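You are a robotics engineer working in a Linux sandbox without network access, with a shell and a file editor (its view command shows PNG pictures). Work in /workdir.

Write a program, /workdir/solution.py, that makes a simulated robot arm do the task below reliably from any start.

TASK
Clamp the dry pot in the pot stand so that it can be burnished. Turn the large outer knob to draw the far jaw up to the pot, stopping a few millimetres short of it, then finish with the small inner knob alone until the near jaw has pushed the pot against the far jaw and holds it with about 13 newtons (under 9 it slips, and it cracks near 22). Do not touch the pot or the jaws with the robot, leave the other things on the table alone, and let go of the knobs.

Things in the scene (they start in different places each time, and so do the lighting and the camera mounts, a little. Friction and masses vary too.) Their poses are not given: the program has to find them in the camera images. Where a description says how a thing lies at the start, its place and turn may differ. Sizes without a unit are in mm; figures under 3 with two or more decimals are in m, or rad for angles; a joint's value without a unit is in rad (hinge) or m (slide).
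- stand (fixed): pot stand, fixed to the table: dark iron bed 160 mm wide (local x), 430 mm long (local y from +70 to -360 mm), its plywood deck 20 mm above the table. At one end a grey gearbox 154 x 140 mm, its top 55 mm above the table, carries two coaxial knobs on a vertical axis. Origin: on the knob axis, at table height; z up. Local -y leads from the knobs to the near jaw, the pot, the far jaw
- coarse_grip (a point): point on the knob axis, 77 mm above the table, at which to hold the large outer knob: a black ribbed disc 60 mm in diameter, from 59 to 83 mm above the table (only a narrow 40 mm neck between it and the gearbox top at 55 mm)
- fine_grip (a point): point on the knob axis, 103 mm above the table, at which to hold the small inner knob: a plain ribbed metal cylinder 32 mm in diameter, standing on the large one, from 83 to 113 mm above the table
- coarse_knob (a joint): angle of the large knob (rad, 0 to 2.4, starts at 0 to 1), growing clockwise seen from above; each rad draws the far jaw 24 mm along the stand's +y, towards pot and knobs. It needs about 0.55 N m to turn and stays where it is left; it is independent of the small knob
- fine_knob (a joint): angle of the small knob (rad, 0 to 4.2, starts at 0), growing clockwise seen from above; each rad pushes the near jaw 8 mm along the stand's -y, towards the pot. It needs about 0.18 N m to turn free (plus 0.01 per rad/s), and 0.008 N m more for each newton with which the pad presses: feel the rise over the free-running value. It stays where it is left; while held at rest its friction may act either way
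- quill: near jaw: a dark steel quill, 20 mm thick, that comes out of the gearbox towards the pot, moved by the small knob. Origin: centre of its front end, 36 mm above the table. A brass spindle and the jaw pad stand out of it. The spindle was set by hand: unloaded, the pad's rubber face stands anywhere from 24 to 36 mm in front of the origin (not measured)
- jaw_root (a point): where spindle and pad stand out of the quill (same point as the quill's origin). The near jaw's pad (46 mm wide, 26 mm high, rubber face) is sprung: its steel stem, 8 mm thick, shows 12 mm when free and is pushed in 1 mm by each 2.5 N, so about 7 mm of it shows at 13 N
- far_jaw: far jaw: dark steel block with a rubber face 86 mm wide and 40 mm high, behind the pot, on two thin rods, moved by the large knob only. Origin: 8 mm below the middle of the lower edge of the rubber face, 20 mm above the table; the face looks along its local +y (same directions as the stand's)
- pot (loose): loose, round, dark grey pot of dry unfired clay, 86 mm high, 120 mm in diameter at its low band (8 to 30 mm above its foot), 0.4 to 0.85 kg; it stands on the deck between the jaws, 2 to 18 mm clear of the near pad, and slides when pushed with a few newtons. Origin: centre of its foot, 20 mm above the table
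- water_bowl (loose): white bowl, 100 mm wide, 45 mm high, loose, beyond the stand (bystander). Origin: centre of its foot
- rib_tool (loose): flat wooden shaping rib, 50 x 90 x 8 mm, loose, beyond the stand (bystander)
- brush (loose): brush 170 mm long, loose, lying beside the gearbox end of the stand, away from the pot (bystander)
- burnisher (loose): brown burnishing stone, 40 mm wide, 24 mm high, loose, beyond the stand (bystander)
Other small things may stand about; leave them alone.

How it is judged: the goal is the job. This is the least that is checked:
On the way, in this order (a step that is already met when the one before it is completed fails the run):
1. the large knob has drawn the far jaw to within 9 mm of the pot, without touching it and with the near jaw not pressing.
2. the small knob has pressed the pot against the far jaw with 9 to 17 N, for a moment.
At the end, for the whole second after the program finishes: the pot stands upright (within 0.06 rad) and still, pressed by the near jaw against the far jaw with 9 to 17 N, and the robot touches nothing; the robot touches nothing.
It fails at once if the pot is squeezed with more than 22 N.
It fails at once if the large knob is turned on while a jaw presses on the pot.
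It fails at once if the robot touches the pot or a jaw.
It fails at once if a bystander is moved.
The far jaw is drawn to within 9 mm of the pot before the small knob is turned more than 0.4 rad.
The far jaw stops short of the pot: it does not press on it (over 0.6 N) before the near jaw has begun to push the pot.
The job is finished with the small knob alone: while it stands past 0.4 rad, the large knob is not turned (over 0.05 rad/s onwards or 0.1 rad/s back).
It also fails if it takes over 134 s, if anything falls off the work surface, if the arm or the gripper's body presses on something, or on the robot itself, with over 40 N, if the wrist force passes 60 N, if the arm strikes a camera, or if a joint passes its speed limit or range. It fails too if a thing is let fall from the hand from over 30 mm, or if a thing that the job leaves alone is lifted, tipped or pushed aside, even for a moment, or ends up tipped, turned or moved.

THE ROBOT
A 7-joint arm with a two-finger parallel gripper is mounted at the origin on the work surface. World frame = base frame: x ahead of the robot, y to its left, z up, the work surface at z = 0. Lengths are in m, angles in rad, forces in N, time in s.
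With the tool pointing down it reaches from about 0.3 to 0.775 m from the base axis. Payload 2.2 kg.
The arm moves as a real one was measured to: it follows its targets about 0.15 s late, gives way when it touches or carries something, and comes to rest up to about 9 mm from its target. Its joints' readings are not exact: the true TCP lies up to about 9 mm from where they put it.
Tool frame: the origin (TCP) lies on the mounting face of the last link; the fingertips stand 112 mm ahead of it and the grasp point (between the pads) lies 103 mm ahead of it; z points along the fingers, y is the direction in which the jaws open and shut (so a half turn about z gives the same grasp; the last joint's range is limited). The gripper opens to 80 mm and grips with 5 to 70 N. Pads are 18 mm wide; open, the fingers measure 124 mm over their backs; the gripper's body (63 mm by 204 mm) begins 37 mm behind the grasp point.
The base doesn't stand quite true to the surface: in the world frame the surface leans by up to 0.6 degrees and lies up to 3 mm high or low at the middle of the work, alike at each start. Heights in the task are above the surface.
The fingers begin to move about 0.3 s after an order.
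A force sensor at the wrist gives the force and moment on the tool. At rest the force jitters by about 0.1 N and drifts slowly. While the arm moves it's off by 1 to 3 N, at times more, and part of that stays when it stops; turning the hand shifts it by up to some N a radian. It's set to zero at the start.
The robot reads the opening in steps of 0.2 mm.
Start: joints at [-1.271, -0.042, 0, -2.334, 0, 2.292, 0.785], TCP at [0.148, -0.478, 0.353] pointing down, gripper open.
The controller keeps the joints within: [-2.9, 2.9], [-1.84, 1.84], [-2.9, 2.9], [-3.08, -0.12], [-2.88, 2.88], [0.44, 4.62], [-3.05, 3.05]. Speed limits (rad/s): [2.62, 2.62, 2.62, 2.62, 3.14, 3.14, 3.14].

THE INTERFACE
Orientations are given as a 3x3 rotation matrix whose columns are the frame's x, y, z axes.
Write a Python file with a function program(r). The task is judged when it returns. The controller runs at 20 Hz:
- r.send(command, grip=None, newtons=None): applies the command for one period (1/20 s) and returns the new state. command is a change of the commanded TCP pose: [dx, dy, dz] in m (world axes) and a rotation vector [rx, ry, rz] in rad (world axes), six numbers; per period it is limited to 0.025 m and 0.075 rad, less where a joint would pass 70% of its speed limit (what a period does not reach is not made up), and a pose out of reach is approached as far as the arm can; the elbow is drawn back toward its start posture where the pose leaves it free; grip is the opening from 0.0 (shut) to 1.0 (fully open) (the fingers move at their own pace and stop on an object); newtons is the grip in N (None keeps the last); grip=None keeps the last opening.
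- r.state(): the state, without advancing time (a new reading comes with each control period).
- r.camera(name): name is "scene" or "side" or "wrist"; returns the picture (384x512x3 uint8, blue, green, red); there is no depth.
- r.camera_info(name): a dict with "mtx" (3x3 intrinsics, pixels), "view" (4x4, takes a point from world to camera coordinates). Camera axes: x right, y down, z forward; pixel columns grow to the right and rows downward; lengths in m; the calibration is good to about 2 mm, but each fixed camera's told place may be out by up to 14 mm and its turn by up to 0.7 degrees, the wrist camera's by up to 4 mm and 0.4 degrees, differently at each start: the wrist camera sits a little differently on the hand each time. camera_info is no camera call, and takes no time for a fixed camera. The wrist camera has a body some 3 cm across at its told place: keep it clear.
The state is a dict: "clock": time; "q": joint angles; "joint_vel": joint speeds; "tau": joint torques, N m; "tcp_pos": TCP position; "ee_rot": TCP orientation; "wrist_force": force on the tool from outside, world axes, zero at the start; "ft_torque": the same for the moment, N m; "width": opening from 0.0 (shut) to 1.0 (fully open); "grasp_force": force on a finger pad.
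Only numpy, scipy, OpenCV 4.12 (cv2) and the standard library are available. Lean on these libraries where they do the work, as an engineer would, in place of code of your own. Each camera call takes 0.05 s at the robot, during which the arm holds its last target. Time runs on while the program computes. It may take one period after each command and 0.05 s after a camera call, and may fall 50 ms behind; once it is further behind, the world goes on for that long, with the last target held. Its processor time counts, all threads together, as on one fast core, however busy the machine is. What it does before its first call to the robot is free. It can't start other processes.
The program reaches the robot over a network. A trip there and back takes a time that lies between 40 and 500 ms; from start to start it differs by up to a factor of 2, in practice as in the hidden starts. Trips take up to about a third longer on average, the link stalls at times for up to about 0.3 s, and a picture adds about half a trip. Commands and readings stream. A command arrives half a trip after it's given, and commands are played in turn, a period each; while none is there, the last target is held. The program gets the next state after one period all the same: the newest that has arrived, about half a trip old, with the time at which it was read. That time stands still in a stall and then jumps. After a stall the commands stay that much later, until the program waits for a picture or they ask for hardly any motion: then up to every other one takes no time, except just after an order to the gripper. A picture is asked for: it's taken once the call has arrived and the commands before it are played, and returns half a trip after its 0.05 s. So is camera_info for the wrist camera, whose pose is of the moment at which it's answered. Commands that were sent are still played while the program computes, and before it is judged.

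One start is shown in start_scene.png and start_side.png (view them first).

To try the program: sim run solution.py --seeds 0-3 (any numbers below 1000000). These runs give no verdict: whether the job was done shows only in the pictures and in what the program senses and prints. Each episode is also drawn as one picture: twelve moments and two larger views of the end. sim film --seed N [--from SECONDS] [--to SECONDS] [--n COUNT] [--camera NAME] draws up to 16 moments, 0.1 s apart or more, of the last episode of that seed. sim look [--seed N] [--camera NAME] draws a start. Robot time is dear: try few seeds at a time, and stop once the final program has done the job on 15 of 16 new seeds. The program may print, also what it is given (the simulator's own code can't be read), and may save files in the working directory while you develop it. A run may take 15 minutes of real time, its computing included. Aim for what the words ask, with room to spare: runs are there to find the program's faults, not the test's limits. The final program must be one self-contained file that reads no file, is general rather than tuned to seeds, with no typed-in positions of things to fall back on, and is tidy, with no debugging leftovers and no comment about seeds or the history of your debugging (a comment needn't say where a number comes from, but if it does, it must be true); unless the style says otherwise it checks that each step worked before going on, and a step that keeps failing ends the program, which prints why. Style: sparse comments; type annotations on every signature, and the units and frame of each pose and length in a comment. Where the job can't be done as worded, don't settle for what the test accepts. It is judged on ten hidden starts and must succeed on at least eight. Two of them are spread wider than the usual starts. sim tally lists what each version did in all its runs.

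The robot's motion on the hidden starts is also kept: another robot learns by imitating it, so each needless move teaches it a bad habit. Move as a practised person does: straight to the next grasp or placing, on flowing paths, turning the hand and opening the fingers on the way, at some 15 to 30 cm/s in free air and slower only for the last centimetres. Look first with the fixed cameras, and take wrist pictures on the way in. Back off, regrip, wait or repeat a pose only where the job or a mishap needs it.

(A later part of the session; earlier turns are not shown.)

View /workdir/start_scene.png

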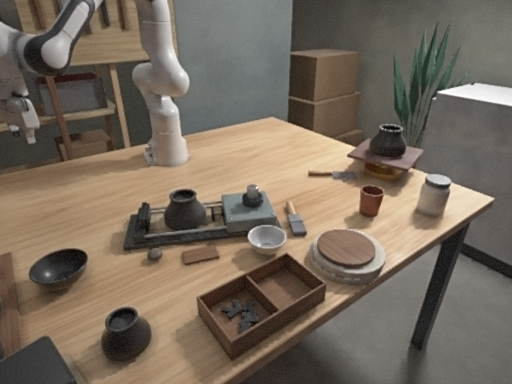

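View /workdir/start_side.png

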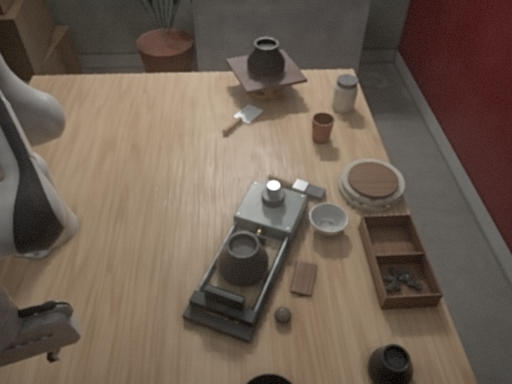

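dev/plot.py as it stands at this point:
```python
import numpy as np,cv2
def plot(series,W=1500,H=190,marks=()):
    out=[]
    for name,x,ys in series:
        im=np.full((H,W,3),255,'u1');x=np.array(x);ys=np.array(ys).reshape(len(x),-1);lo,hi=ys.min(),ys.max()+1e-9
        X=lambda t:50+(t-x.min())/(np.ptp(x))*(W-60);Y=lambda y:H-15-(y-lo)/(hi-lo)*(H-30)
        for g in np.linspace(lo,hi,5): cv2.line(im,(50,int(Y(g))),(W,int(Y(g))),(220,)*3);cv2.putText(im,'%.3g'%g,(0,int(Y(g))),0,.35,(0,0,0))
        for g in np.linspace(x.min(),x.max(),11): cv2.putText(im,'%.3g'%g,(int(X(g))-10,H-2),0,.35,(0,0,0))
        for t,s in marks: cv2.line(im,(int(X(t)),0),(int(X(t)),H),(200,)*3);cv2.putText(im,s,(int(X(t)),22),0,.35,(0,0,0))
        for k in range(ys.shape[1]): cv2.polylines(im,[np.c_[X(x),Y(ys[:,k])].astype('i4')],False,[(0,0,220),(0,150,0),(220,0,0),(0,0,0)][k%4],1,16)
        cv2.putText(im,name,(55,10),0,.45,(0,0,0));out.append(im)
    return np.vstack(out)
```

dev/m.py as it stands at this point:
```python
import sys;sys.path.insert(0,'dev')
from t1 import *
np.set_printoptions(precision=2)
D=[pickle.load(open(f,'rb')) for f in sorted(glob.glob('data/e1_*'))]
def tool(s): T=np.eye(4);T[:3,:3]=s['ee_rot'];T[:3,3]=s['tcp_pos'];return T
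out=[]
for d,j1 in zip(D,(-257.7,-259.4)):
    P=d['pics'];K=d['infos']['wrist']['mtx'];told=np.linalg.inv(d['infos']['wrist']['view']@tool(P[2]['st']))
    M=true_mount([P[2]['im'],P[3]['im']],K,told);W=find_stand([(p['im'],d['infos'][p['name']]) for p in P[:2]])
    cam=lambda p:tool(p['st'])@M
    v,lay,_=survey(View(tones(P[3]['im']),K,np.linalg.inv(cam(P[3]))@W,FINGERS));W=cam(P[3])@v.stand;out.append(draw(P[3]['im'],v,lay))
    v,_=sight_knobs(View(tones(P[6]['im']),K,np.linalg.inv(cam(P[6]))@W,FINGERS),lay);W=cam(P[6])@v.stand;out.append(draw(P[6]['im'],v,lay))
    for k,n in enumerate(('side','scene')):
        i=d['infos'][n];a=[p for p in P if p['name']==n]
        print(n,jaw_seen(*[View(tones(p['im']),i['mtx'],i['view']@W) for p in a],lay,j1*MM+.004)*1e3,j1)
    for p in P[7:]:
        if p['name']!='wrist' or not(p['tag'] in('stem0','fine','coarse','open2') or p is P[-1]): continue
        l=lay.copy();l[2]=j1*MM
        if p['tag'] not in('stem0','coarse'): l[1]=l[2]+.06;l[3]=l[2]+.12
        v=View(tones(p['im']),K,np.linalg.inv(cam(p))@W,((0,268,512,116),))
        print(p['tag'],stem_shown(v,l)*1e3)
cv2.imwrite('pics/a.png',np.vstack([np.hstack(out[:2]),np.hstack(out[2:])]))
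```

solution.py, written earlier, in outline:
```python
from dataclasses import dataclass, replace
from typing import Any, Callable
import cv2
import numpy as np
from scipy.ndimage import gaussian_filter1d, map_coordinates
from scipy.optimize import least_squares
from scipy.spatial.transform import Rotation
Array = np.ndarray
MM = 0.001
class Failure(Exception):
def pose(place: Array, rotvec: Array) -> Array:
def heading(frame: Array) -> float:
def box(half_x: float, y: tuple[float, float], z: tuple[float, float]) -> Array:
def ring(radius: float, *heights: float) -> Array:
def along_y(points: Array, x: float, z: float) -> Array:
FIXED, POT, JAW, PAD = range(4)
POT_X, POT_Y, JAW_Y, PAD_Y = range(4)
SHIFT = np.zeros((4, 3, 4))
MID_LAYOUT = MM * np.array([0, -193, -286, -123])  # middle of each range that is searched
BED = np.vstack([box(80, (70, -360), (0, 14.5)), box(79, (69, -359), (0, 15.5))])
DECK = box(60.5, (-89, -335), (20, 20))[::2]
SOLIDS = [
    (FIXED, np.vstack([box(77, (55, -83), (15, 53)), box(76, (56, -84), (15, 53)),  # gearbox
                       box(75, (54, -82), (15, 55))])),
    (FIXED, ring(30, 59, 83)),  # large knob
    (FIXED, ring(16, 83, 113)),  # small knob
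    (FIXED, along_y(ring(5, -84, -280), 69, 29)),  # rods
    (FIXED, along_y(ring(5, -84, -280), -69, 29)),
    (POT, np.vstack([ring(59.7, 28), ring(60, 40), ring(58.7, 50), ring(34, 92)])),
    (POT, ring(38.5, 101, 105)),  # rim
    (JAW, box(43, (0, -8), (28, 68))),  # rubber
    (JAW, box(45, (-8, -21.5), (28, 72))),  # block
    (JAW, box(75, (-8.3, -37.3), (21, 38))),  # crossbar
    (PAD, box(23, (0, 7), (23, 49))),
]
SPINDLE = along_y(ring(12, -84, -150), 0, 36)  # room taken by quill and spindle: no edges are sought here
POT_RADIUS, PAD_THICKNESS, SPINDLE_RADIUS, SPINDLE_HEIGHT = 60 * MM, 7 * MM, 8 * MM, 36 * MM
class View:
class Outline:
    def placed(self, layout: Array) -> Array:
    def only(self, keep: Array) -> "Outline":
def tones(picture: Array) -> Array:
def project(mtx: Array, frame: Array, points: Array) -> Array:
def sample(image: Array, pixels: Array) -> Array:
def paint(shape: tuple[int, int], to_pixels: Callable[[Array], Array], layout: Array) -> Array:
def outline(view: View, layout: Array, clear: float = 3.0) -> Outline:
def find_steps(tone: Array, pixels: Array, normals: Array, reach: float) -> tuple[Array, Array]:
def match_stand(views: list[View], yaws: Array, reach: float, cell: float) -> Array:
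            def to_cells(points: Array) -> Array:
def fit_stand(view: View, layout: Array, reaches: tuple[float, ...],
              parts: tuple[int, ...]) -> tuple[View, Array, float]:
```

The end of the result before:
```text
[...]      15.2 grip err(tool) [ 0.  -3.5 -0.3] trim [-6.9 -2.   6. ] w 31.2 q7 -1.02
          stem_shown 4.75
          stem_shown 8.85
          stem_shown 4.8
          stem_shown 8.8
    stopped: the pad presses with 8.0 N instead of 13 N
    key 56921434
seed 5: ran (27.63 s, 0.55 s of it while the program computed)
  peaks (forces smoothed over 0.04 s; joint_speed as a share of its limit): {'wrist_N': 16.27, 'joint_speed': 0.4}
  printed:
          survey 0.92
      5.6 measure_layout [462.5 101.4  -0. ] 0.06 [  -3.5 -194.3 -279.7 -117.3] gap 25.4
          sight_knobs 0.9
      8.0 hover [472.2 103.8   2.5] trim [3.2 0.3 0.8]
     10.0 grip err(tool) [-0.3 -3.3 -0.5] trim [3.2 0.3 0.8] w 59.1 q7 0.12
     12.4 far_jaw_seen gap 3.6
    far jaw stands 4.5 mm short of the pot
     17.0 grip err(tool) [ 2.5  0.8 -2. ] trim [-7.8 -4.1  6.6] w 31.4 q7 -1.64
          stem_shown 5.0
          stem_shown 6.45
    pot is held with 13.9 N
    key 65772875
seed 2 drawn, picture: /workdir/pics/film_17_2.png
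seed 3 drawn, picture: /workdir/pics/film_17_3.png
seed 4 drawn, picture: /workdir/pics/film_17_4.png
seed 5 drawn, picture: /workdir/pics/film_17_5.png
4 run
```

```bash
cd /workdir; cat > dev/replay.py <<'E'
import sys;sys.path.insert(0,'.');sys.path.insert(0,'dev')
import pickle,glob,os
from solution import *
np.set_printoptions(precision=1,suppress=True,linewidth=190)
def tool(s): T=np.eye(4);T[:3,:3]=s['ee_rot'];T[:3,3]=s['tcp_pos'];return T
def draw(im,v,lay,s=2):
    o=cv2.resize((255*(im/255.)**.65).astype('u1'),None,fx=s,fy=s,interpolation=cv2.INTER_CUBIC);e=outline(v,lay)
    for p,k in zip(project(v.mtx,v.stand,e.placed(lay)),e.parts): cv2.circle(o,tuple(np.round((p+.5)*s-.5).astype(int)),1,[(0,0,255),(0,255,0),(255,0,0),(255,0,255)][k],-1)
    return o
class Ep:
    def __init__(s,f):
        s.f=f;s.d=d=pickle.load(open(f,'rb'));s.P=P=d['pics'];s.L=d['log'];s.K=K=d['infos']['wrist']['mtx'];told=np.linalg.inv(d['infos']['wrist']['view']@tool(P[2]['st']))
        s.M=true_mount([P[2]['im'],P[3]['im']],K,told);s.W=s.W0=find_stand([(p['im'],d['infos'][p['name']]) for p in P[:2]])
        s.v1,s.lay,s.ok1=survey(s.view(P[3],FINGERS));s.W=s.W1=s.cam(P[3])@s.v1.stand
        s.v2,s.ok2=sight_knobs(s.view(P[4],FINGERS),s.lay);s.W=s.cam(P[4])@s.v2.stand
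    def cam(s,p): return tool(p['st'])@s.M
    def view(s,p,b=HAND): return View(tones(p['im']),s.K,np.linalg.inv(s.cam(p))@s.W,b)
    def yaw(s,st):
        Y=np.unwrap([heading(tool(l)) for l in s.L]);y=np.interp(st['clock'],[l['clock'] for l in s.L],Y);return y+(heading(tool(st))-y+np.pi)%(2*np.pi)-np.pi
    def last(s,tag): return [l for l in s.L if l['tag']==tag][-1]
    def crop(s,p,v):
        Y,X=np.meshgrid(np.arange(-95,-165,-.2),np.arange(35,-35,-.2));u=project(s.K,v.stand,np.stack([X,Y,0*X+36],-1)*MM).astype('f4')
        return cv2.remap((255*(p['im']/255.)**.6).astype('u1'),u,None,cv2.INTER_CUBIC)
def eps(pat): return [Ep(f) for f in sorted(glob.glob('data/'+pat),key=os.path.getmtime)]
E
cat > dev/m.py <<'E'
from replay import *
from plot import plot
rows=[];ov=[];S=[]
for e in eps('r1_*'):
    print(e.f,e.P[4]['st']['joint_vel']*1e3,'hover tilt',Rotation.from_matrix(e.W[:3,:3]).as_euler('xyz')*1e3,Rotation.from_matrix(e.W1[:3,:3]).as_euler('xyz')*1e3)
    l=e.lay.copy();l[2]=l[1]-.0645;l[1]=l[2]+.06;l[3]=l[2]+.12;row=[];y0=e.yaw(e.last('gripsmall'))
    for p in e.P[5:]:
        if p['name']!='wrist': continue
        v0=e.view(p);v,_,ok=fit_stand(v0,l,(9,5,3),(0,));l2=slide(v,l,PAD,PAD_Y,.006);v,l3,_=fit_stand(v,l2,(3,2),(0,3))
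        a=y0-e.yaw(p['st']);print(' turned %.2f pred stem %.1f'%(a,12-(8*a-(e.lay[3]-l[3])*1e3)),stem_shown(v0,l)*1e3,l[3]*1e3,l2[3]*1e3,l3[3]*1e3,ok,(e.M@v0.stand@[0,0,.1,1])*1e3,(e.M@v.stand@[0,0,.1,1])*1e3,p['st']['joint_vel'][6])
        row.append(e.crop(p,v))
        if len(row)==1: ov.append(draw(p['im'],v,l3))
    rows.append(np.hstack((row+[0*row[0]]*3)[:4]))
    L=[x for x in e.L if x['clock']>5];t=[x['clock'] for x in L]
    S.append(('gp',t,np.clip([tool(x)[:3]@[0,0,.103,1]-e.W[:3]@[0,0,.09,1] for x in L],-.015,.02)))
cv2.imwrite('pics/a.png',np.vstack(rows));cv2.imwrite('pics/b.png',np.vstack([np.hstack(ov[:2]),np.hstack(ov[2:])]));cv2.imwrite('pics/c.png',plot(S,H=260))
E
python3 dev/m.py
```

View /workdir/pics/a.png

View /workdir/pics/b.png

View /workdir/pics/c.png

```text
data/r1_62751456.pkl [ 56.4   4.9 -63.5  55.1   0.7   0.7 -77.5] hover tilt [  -3.    -5.5 -303.8] [  -4.    -4.8 -320.9]
 turned 2.78 pred stem 6.9 6.300000000000008 -138.89187949483807 -136.89187949483807 -137.19419657287347 0.8166089965397924 [  10.5   -0.1  107.2 1000. ] [   5.1   -0.7  104.1 1000. ] 0.04415300942594187
data/r1_65772875.pkl [35.5  1.6 -3.1  6.8 -0.5  0.5 -0.9] hover tilt [-2.7 -8.4 75.6] [-4.6 -5.5 64.6]
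 turned 3.33 pred stem 6.9 5.000000000000007 -138.81258271687557 -137.81258271687557 -137.81420061214533 0.8175675675675675 [   4.4    0.8  108.3 1000. ] [  -0.1   -1.6  106.  1000. ] 0.02387758575927551
 turned 3.09 pred stem 8.7 6.500000000000009 -138.81258271687557 -137.31258271687557 -136.8762272098149 0.8344671201814059 [   4.     1.7  108.2 1000. ] [  -0.3   -2.4  105.3 1000. ] -0.01458604519506605
data/r1_56921434.pkl [ 46.9   1.8 -29.8  37.8  -0.5  -1.  -35. ] hover tilt [  -1.3   -0.  -305.3] [  -1.5    1.8 -324.5]
 turned 2.99 pred stem 7.0 4.750000000000007 -138.59147833652008 -135.09147833652008 -135.9795455750179 0.5100671140939598 [  13.6   -1.8  107.1 1000. ] [   7.7    1.2  105.1 1000. ] 0.04233397509147184
 turned 2.73 pred stem 9.0 8.85000000000001 -138.59147833652008 -136.59147833652008 -136.97118756863753 0.8489702517162472 [  13.8    0.3  106.9 1000. ] [   7.2   -1.2  103.9 1000. ] -0.017699216950034454
 turned 2.98 pred stem 7.0 4.800000000000007 -138.59147833652008 -135.09147833652008 -135.88405747032263 0.5286195286195287 [  13.6   -1.8  107.  1000. ] [   7.8    1.2  105.  1000. ] 0.034717965211031966
 turned 2.72 pred stem 9.1 8.80000000000001 -138.59147833652008 -136.59147833652008 -136.9334117816757 0.8538812785388128 [  13.7    0.2  106.8 1000. ] [   7.4   -1.1  103.9 1000. ] -0.02578777845548251
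data/r1_61602577.pkl [ 52.9   3.5 -48.2  20.    0.6   0.9 -43.9] hover tilt [ -8.   -6.1 132.3] [ -9.4  -3.2 117.3]
 turned 2.03 pred stem 6.9 1.550000000000004 -137.46003469886352 -132.96003469886352 -133.02887522946423 0.6375838926174496 [   6.9    2.4  103.3 1000. ] [   6.1    0.5  107.7 1000. ] 0.015039337065081617
 turned 1.65 pred stem 9.9 8.000000000000009 -137.46003469886352 -136.46003469886352 -136.2406779891496 0.9530791788856305 [   5.7    3.9  103.2 1000. ] [   3.2    0.2   98.1 1000. ] -0.017871145181820067
 turned 1.81 pred stem 8.7 2.9000000000000052 -137.46003469886352 -132.46003469886352 -132.60476367359908 0.6335227272727273 [   6.3    3.2  103.2 1000. ] [   5.2    2.8  108.7 1000. ] 0.014460971930575672
 turned 1.43 pred stem 11.7 9.75000000000001 -137.46003469886352 -135.96003469886352 -135.97713229348037 0.9776119402985075 [   4.8    4.3  103.1 1000. ] [   3.2    0.1   98.1 1000. ] -0.040206663835620854
```

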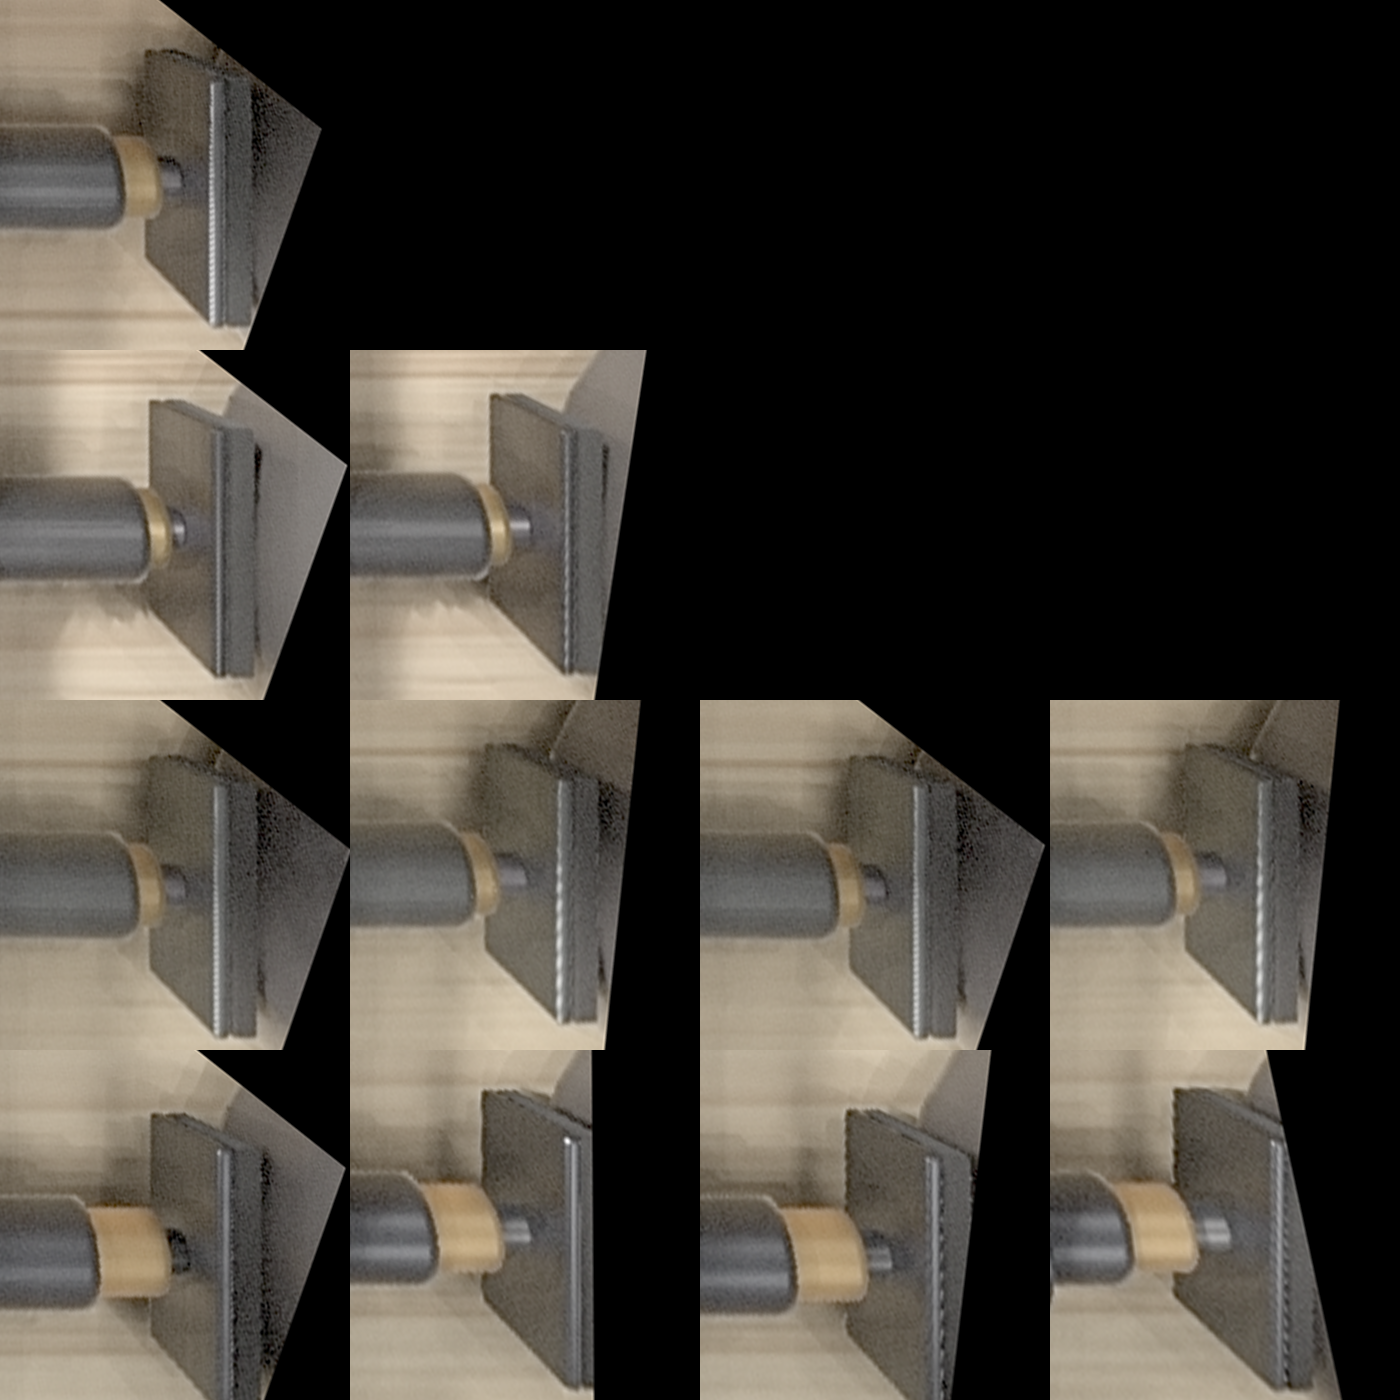

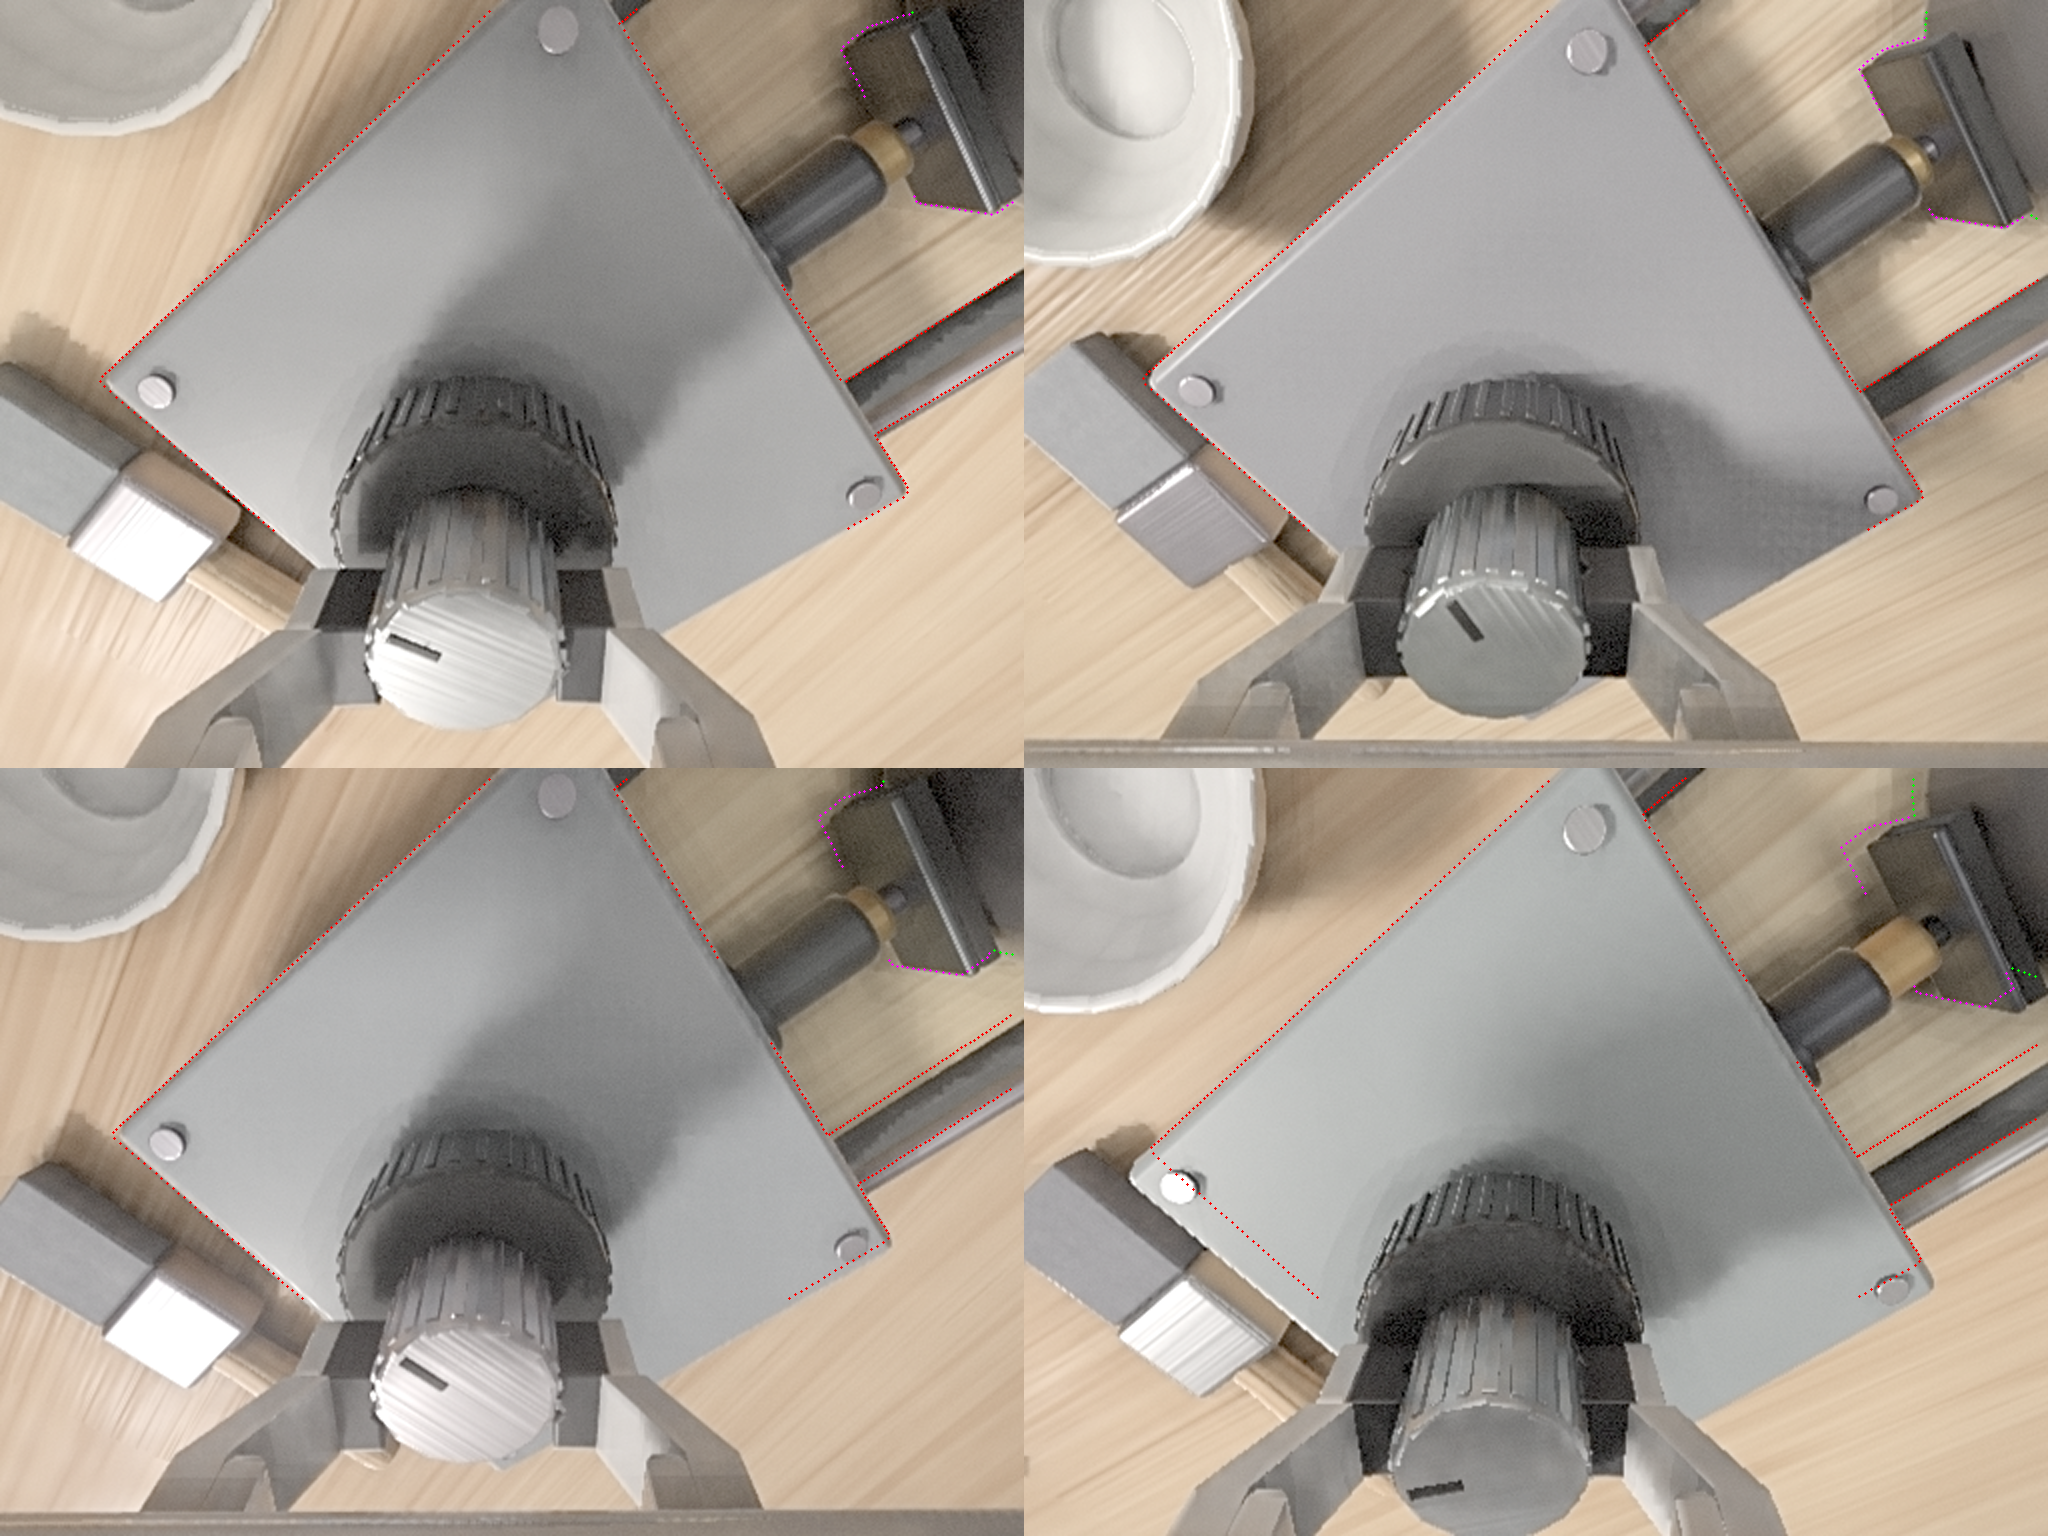

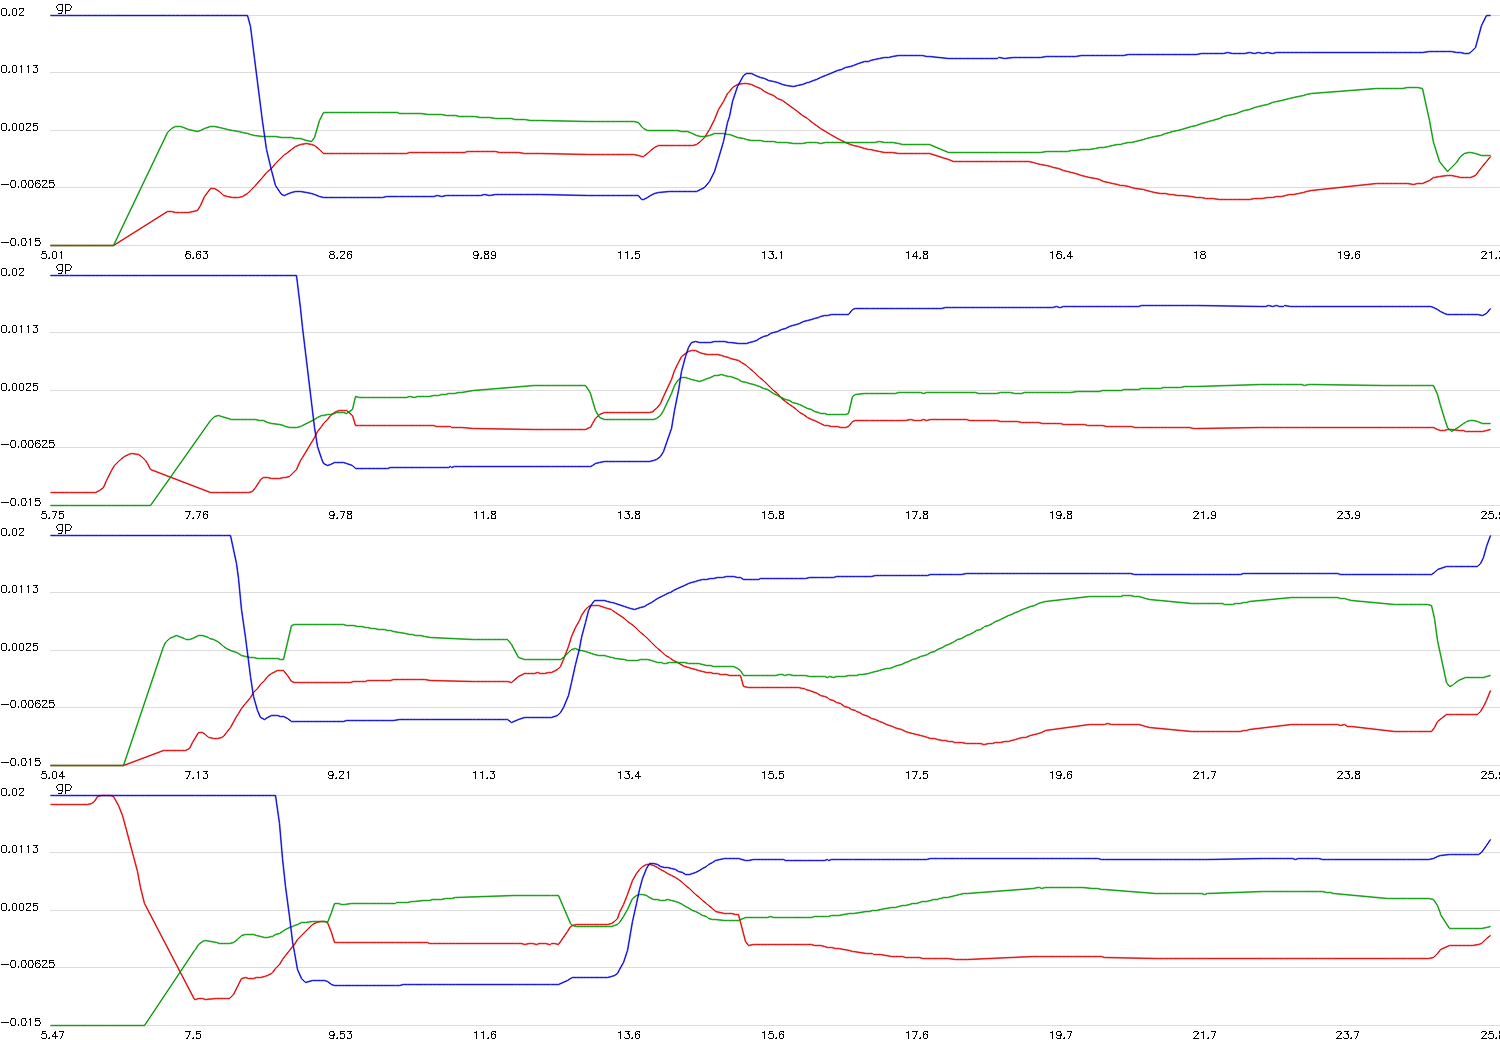

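```bash
cd /workdir; cat > dev/m.py <<'E'
from replay import *
out=[]
for e in eps('e1_*')+eps('r1_*'):
    print(e.f);Q=np.array([l['q'] for l in e.L]);T=np.array([l['clock'] for l in e.L]);rec=[]
    for k,p in enumerate(e.P[3:]):
        if p['name']!='wrist': continue
        l=e.lay.copy()
        if k>1 and p['tag'] not in('v2','touch','grip'): l[2]=l[1]-.0645
        if p['tag'] in('fine','open2','v1c','turnsmall'): l[1]=l[2]+.06;l[3]=l[2]+.12
        v=e.view(p,FINGERS if p['st']['width']>.95 else HAND);v,ok=sight_knobs(v,l);W=e.cam(p)@v.stand
        q=p['st']['q'];h=np.zeros(7);prev=Q[0]
        for x in list(Q[:p['i']])+[q]: h=np.clip(h+(x-prev)/.006,-1,1);prev=x
        print('%-14s'%p['tag'],(W@[0,0,.09,1]-e.W@[0,0,.09,1])[:3]*1e3,Rotation.from_matrix(W[:3,:3]@e.W[:3,:3].T).as_rotvec()*1e3,'%.2f'%ok,'q3 %.2f q5 %.2f'%(q[2],q[4]),h,'v',p['st']['joint_vel'][:4]*1e3)
        if ok>.7: rec.append((p['tag'],q,h,v.stand,p['st']))
    out.append((e.M,e.W,rec))
pickle.dump(out,open('data/kin.pkl','wb'))
E
python3 dev/m.py
```

```text
data/e1_64832878.pkl
v1             [-8.5 -4.5 -3.3] [ 1.2  5.  10.8] 0.96 q3 0.39 q5 -0.04 [ 1.  1. -1.  1. -1.  1. -1.] v [  79.8   -0.7 -101.4    6. ]
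v2             [-0.2 -0.   0. ] [ 0.1 -3.3  0.1] 0.89 q3 0.37 q5 -0.06 [ 1.  1. -1. -1. -1.  1.  1.] v [ 89.2   1.7 -67.2  24.4]
v2             [-5.4 -0.2  1.6] [ 5.4  6.5 21.3] 0.89 q3 0.28 q5 -0.06 [ 1.  1. -1.  1. -1.  1. -1.] v [ 58.7   0.1 -53.1   1.8]
v2             [-5.1  3.1  1.9] [ 2.1  2.3 -5.4] 0.94 q3 0.06 q5 -0.03 [ 1.   0.9 -1.   1.   1.   1.   1. ] v [ 11.8  -2.2 -12.9  -0.3]
touch          [-6.1  4.8  1.6] [ 1.9  2.1 10.8] 0.87 q3 0.02 q5 -0.02 [ 1.  1. -1.  1.  1.  1.  1.] v [ 0.1 -0.1 -0.1 -1.3]
grip           [-6.   4.8  1.5] [ 3.6  2.3 10.5] 0.88 q3 0.01 q5 -0.02 [ 1.  1. -1. -0.  1.  1.  1.] v [ 0.5 -0.2 -0.5 -0.7]
coarse         [-4.5  3.4  1. ] [12.3 -0.1 10.6] 0.94 q3 -0.13 q5 0.10 [ 1.   1.  -0.9 -0.4  1.   1.   1. ] v [-1.1 -0.2  1.2  0.6]
v1b            [-9.9  0.9 -1.9] [3.7 5.5 9.4] 0.97 q3 -0.20 q5 0.01 [-1.  1. -1.  1. -1. -1. -1.] v [0.1 1.  6.3 6. ]
stem0          [-3.   2.5  1.7] [ 6.  -0.4  9.1] 0.68 q3 0.04 q5 0.00 [ 1.   1.  -1.   0.2 -1.   1.   1. ] v [ 7.6 -1.1 -7.2  0.1]
fine           [-4.4  4.1  2.2] [4.1 8.7 8.6] 0.85 q3 -0.04 q5 0.02 [ 1.  -0.1 -1.  -0.3  1.   0.7  1. ] v [ 1.1 -0.5  0.4 -0.1]
fine           [-3.8  3.4  1.4] [0.7 1.3 6.1] 0.86 q3 -0.08 q5 0.04 [ 1.  -0.  -1.  -0.3  1.   0.8  1. ] v [-0.3  0.4 -0.4  0. ]
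fine           [-3.2  2.6  1.6] [9.8 0.3 5.3] 0.74 q3 -0.08 q5 0.04 [ 1.   0.  -1.  -0.3  1.   1.   1. ] v [-0.3 -0.1  0.8 -0.3]
open2          [-3.3  2.7  1.6] [8.6 1.4 9. ] 0.69 q3 -0.08 q5 0.04 [ 0.1  0.3 -0.3 -0.2  1.   1.   1. ] v [-15.4   0.3  14.9  -0.5]
v1c            [-10.8   1.3  -2.1] [ 3.6  6.3 13.3] 0.97 q3 -0.19 q5 0.01 [-1.  1. -1.  1. -1. -1. -1.] v [-0.2 -0.3 31.8  0.3]
v1c            [-5.8  0.9 -0.4] [5.7 6.7 6.7] 0.94 q3 -0.05 q5 0.01 [ 1.  1.  1. -1. -1.  1.  1.] v [ 1.3 -0.6  1.6 -0.2]
data/e1_57883820.pkl
v1             [-10.5  -1.1  -1.8] [-0.4  2.4 13.9] 0.97 q3 0.30 q5 0.03 [ 1.  1.  1.  1. -0.  1. -1.] v [ 24.5   0.4 -14.2  -0.6]
v2             [-0.2 -0.   0.1] [-0.2 -3.9 -0.1] 0.83 q3 0.40 q5 -0.00 [ 1.  1. -1. -1. -1.  1.  1.] v [ 81.   -0.8 -51.8  19.2]
v2             [-4.7  1.6  1.6] [-5.7  4.4 25.7] 0.92 q3 0.20 q5 -0.01 [ 1.  1. -1.  1. -1.  1. -1.] v [ 6.6 -0.  -7.2  0.2]
v2             [-4.   3.2  1.9] [-2.2 -2.  -5.7] 0.95 q3 0.07 q5 -0.01 [ 1.  1. -1.  1. -1.  1.  1.] v [ 8.5  0.3 -7.4 -0.2]
touch          [-3.7  4.7  1.6] [ 2.6  1.  12.3] 0.90 q3 0.02 q5 -0.01 [ 1.  1. -1.  1. -1.  1.  1.] v [0.3 0.3 0.3 0.8]
grip           [-3.7  4.7  1.4] [ 3.9  0.9 12. ] 0.88 q3 0.01 q5 -0.01 [ 1.   1.  -1.  -0.5 -1.   1.   1. ] v [ 0.6 -0.2  0.9  0.5]
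coarse         [-2.9  3.1  1.3] [ 9.6 -4.2  8.5] 0.98 q3 -0.11 q5 0.07 [ 1.   0.9 -1.  -1.   1.   1.   1. ] v [-0.4  0.3 -0.2 -0.4]
v1b            [-8.7  3.7 -1.5] [ 2.2  3.2 11.2] 0.93 q3 -0.23 q5 -0.01 [-1.  1. -1.  1. -1. -1. -1.] v [-10.2  -0.7   1.7   1.9]
stem0          [-1.8  2.1  1.5] [ 3.6 -3.3  9.4] 0.77 q3 0.07 q5 -0.01 [ 1.  1. -1.  1. -1.  1.  1.] v [ 5.   0.7 -4.2 -0.5]
fine           [-3.6  3.8  2. ] [ 1.2 -0.7  6.1] 0.92 q3 -0.04 q5 0.01 [ 1.   0.4 -1.  -0.5  1.   1.   1. ] v [ 0.4  0.1 -0.6  0.6]
fine           [-2.2  3.   1.9] [0.4 1.4 6.2] 0.88 q3 -0.07 q5 0.02 [ 1.   0.4 -1.  -0.7  1.   1.   1. ] v [ 0.6  0.4 -0.2  0.1]
fine           [-2.5  2.   1.6] [ 9.6 -4.2  5.7] 0.84 q3 -0.07 q5 0.02 [ 1.   0.4 -1.  -0.8  1.   1.   1. ] v [ 0.3 -0.  -0.2 -0.2]
open2          [-2.2  2.2  1.6] [ 2.7 -1.2  8. ] 0.65 q3 -0.07 q5 0.02 [ 0.7  0.4 -1.  -1.   1.   1.   1. ] v [-0.3 -0.2  0.1  1.2]
v1c            [-9.4  4.4 -1.3] [ 2.2  2.5 14.8] 0.95 q3 -0.25 q5 -0.01 [-1.  1. -1.  1. -1. -1. -1.] v [-17.3  -0.5  21.5   2.9]
v1c            [-5.3  2.   0.1] [4.  0.5 6.7] 0.92 q3 -0.07 q5 -0.01 [ 1.  1.  1. -1. -1.  1.  1.] v [0.5 0.7 1.8 0.4]
data/r1_62751456.pkl
measure_layout [-6.6  1.7 -3.1] [ -1.4   0.3 -17.2] 0.93 q3 0.34 q5 -0.01 [ 1.   1.   0.6  1.  -1.   1.   1. ] v [ 24.8  -2.5 -59.2   4.8]
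hover          [-0.1 -0.   0. ] [ 0.5 -1.  -0.1] 0.85 q3 0.36 q5 -0.15 [ 1.  1. -1.  1. -1.  1. -1.] v [ 56.4   4.9 -63.5  55.1]
turnsmall      [-2.1  5.   3.1] [  3.9  -9.5 -28.7] 0.81 q3 -0.18 q5 0.13 [ 1.   0.6 -1.   0.3  1.  -1.   1. ] v [ 0.7  0.2 -0.3  0.8]
data/r1_65772875.pkl
measure_layout [-9.8 -2.2 -2.6] [ -2.3  -0.5 -10.9] 0.94 q3 0.34 q5 0.03 [ 1.  1.  1.  1. -1.  1. -1.] v [ 14.3   0.2 -13.6   1.2]
hover          [-0.1 -0.2  0.1] [ 1.8 -2.5 -0.3] 0.93 q3 0.37 q5 -0.05 [ 1.   1.  -0.3 -1.  -1.   1.  -1. ] v [35.5  1.6 -3.1  6.8]
turnsmall      [-2.2  4.8  2.2] [  5.5  -2.4 -37.8] 0.82 q3 -0.16 q5 0.06 [ 1.  -0.7 -1.  -0.8  1.  -1.   1. ] v [ 0.   0.4 -0.1 -0.3]
turnsmall      [-2.5  5.5  2.9] [-4.9  1.7 -4.1] 0.87 q3 -0.11 q5 0.06 [-1.  -0.9  1.  -0.8  0.7 -1.  -1. ] v [-10.4  -0.3   9.1   0.5]
data/r1_56921434.pkl
measure_layout [-9.7  3.7 -1.2] [ -0.5   1.4 -19.4] 0.97 q3 0.33 q5 0.03 [ 1.   1.   1.   1.  -0.8  1.  -1. ] v [11.7 -0.4 -0.3  1.2]
hover          [-0.1  0.   0.1] [-0.3 -1.4 -0.2] 0.90 q3 0.36 q5 -0.13 [ 1.  1. -1.  1. -1.  1. -1.] v [ 46.9   1.8 -29.8  37.8]
turnsmall      [-4.4  4.3  2.9] [  2.6  -9.  -30.7] 0.84 q3 -0.18 q5 0.12 [ 1.   0.6 -1.   0.6  1.  -1.   1. ] v [ 0.4  1.1 -0.6  0.6]
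turnsmall      [-3.7  5.2  3.1] [-7.7 -4.6 -1.3] 0.88 q3 -0.11 q5 0.09 [-1.  -0.3  1.   0.1 -1.  -1.  -1. ] v [-16.7  -1.1  15.8   0.5]
turnsmall      [-4.4  4.2  2.9] [  2.2  -9.  -26.8] 0.82 q3 -0.10 q5 0.09 [-1.  -0.   1.   0.6 -1.  -1.   1. ] v [0.6 0.9 0.4 1.6]
turnsmall      [-3.6  5.   3. ] [-7.6 -3.4 -2.7] 0.88 q3 -0.05 q5 0.05 [-1.  -0.5  1.   0.1 -1.  -1.  -1. ] v [-10.8   0.1   9.9   0.5]
data/r1_61602577.pkl
measure_layout [-7.  -3.   0.5] [ -2.1   0.9 -15. ] 0.99 q3 0.34 q5 -0.00 [ 1.  1.  1.  1. -1.  1. -1.] v [ 10.    1.2 -22.3   3.9]
hover          [-0.1 -0.1  0.1] [ 1.1 -2.1 -0.2] 0.89 q3 0.38 q5 -0.02 [ 1.   1.  -0.9 -1.  -1.   1.  -1. ] v [ 52.9   3.5 -48.2  20. ]
turnsmall      [-1.3  3.9  5.6] [  5.2  -1.8 -37. ] 0.67 q3 -0.11 q5 0.05 [ 1.  -0.7 -1.  -0.7  1.  -1.   1. ] v [ 0.2 -0.4  0.9  0.7]
turnsmall      [-1.6  4.2  5.1] [ 7.6 -6.4  0.5] 0.95 q3 -0.05 q5 0.04 [-1.  -0.9  1.  -0.9  0.4 -1.  -1. ] v [-7.4  0.6  6.5  0.5]
turnsmall      [-1.2  4.6  5.8] [ -1.   -0.7 -28.3] 0.86 q3 -0.05 q5 0.04 [-1.  -0.9  1.  -0.9  0.3 -1.   1. ] v [-0.1 -0.3 -0.1  0.1]
turnsmall      [-1.4  4.4  5.1] [ 2.2 -2.1 10.8] 0.99 q3 -0.01 q5 0.02 [-1. -1.  1. -1. -1. -1. -1.] v [-1.7 -0.2  1.5  0.9]
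```

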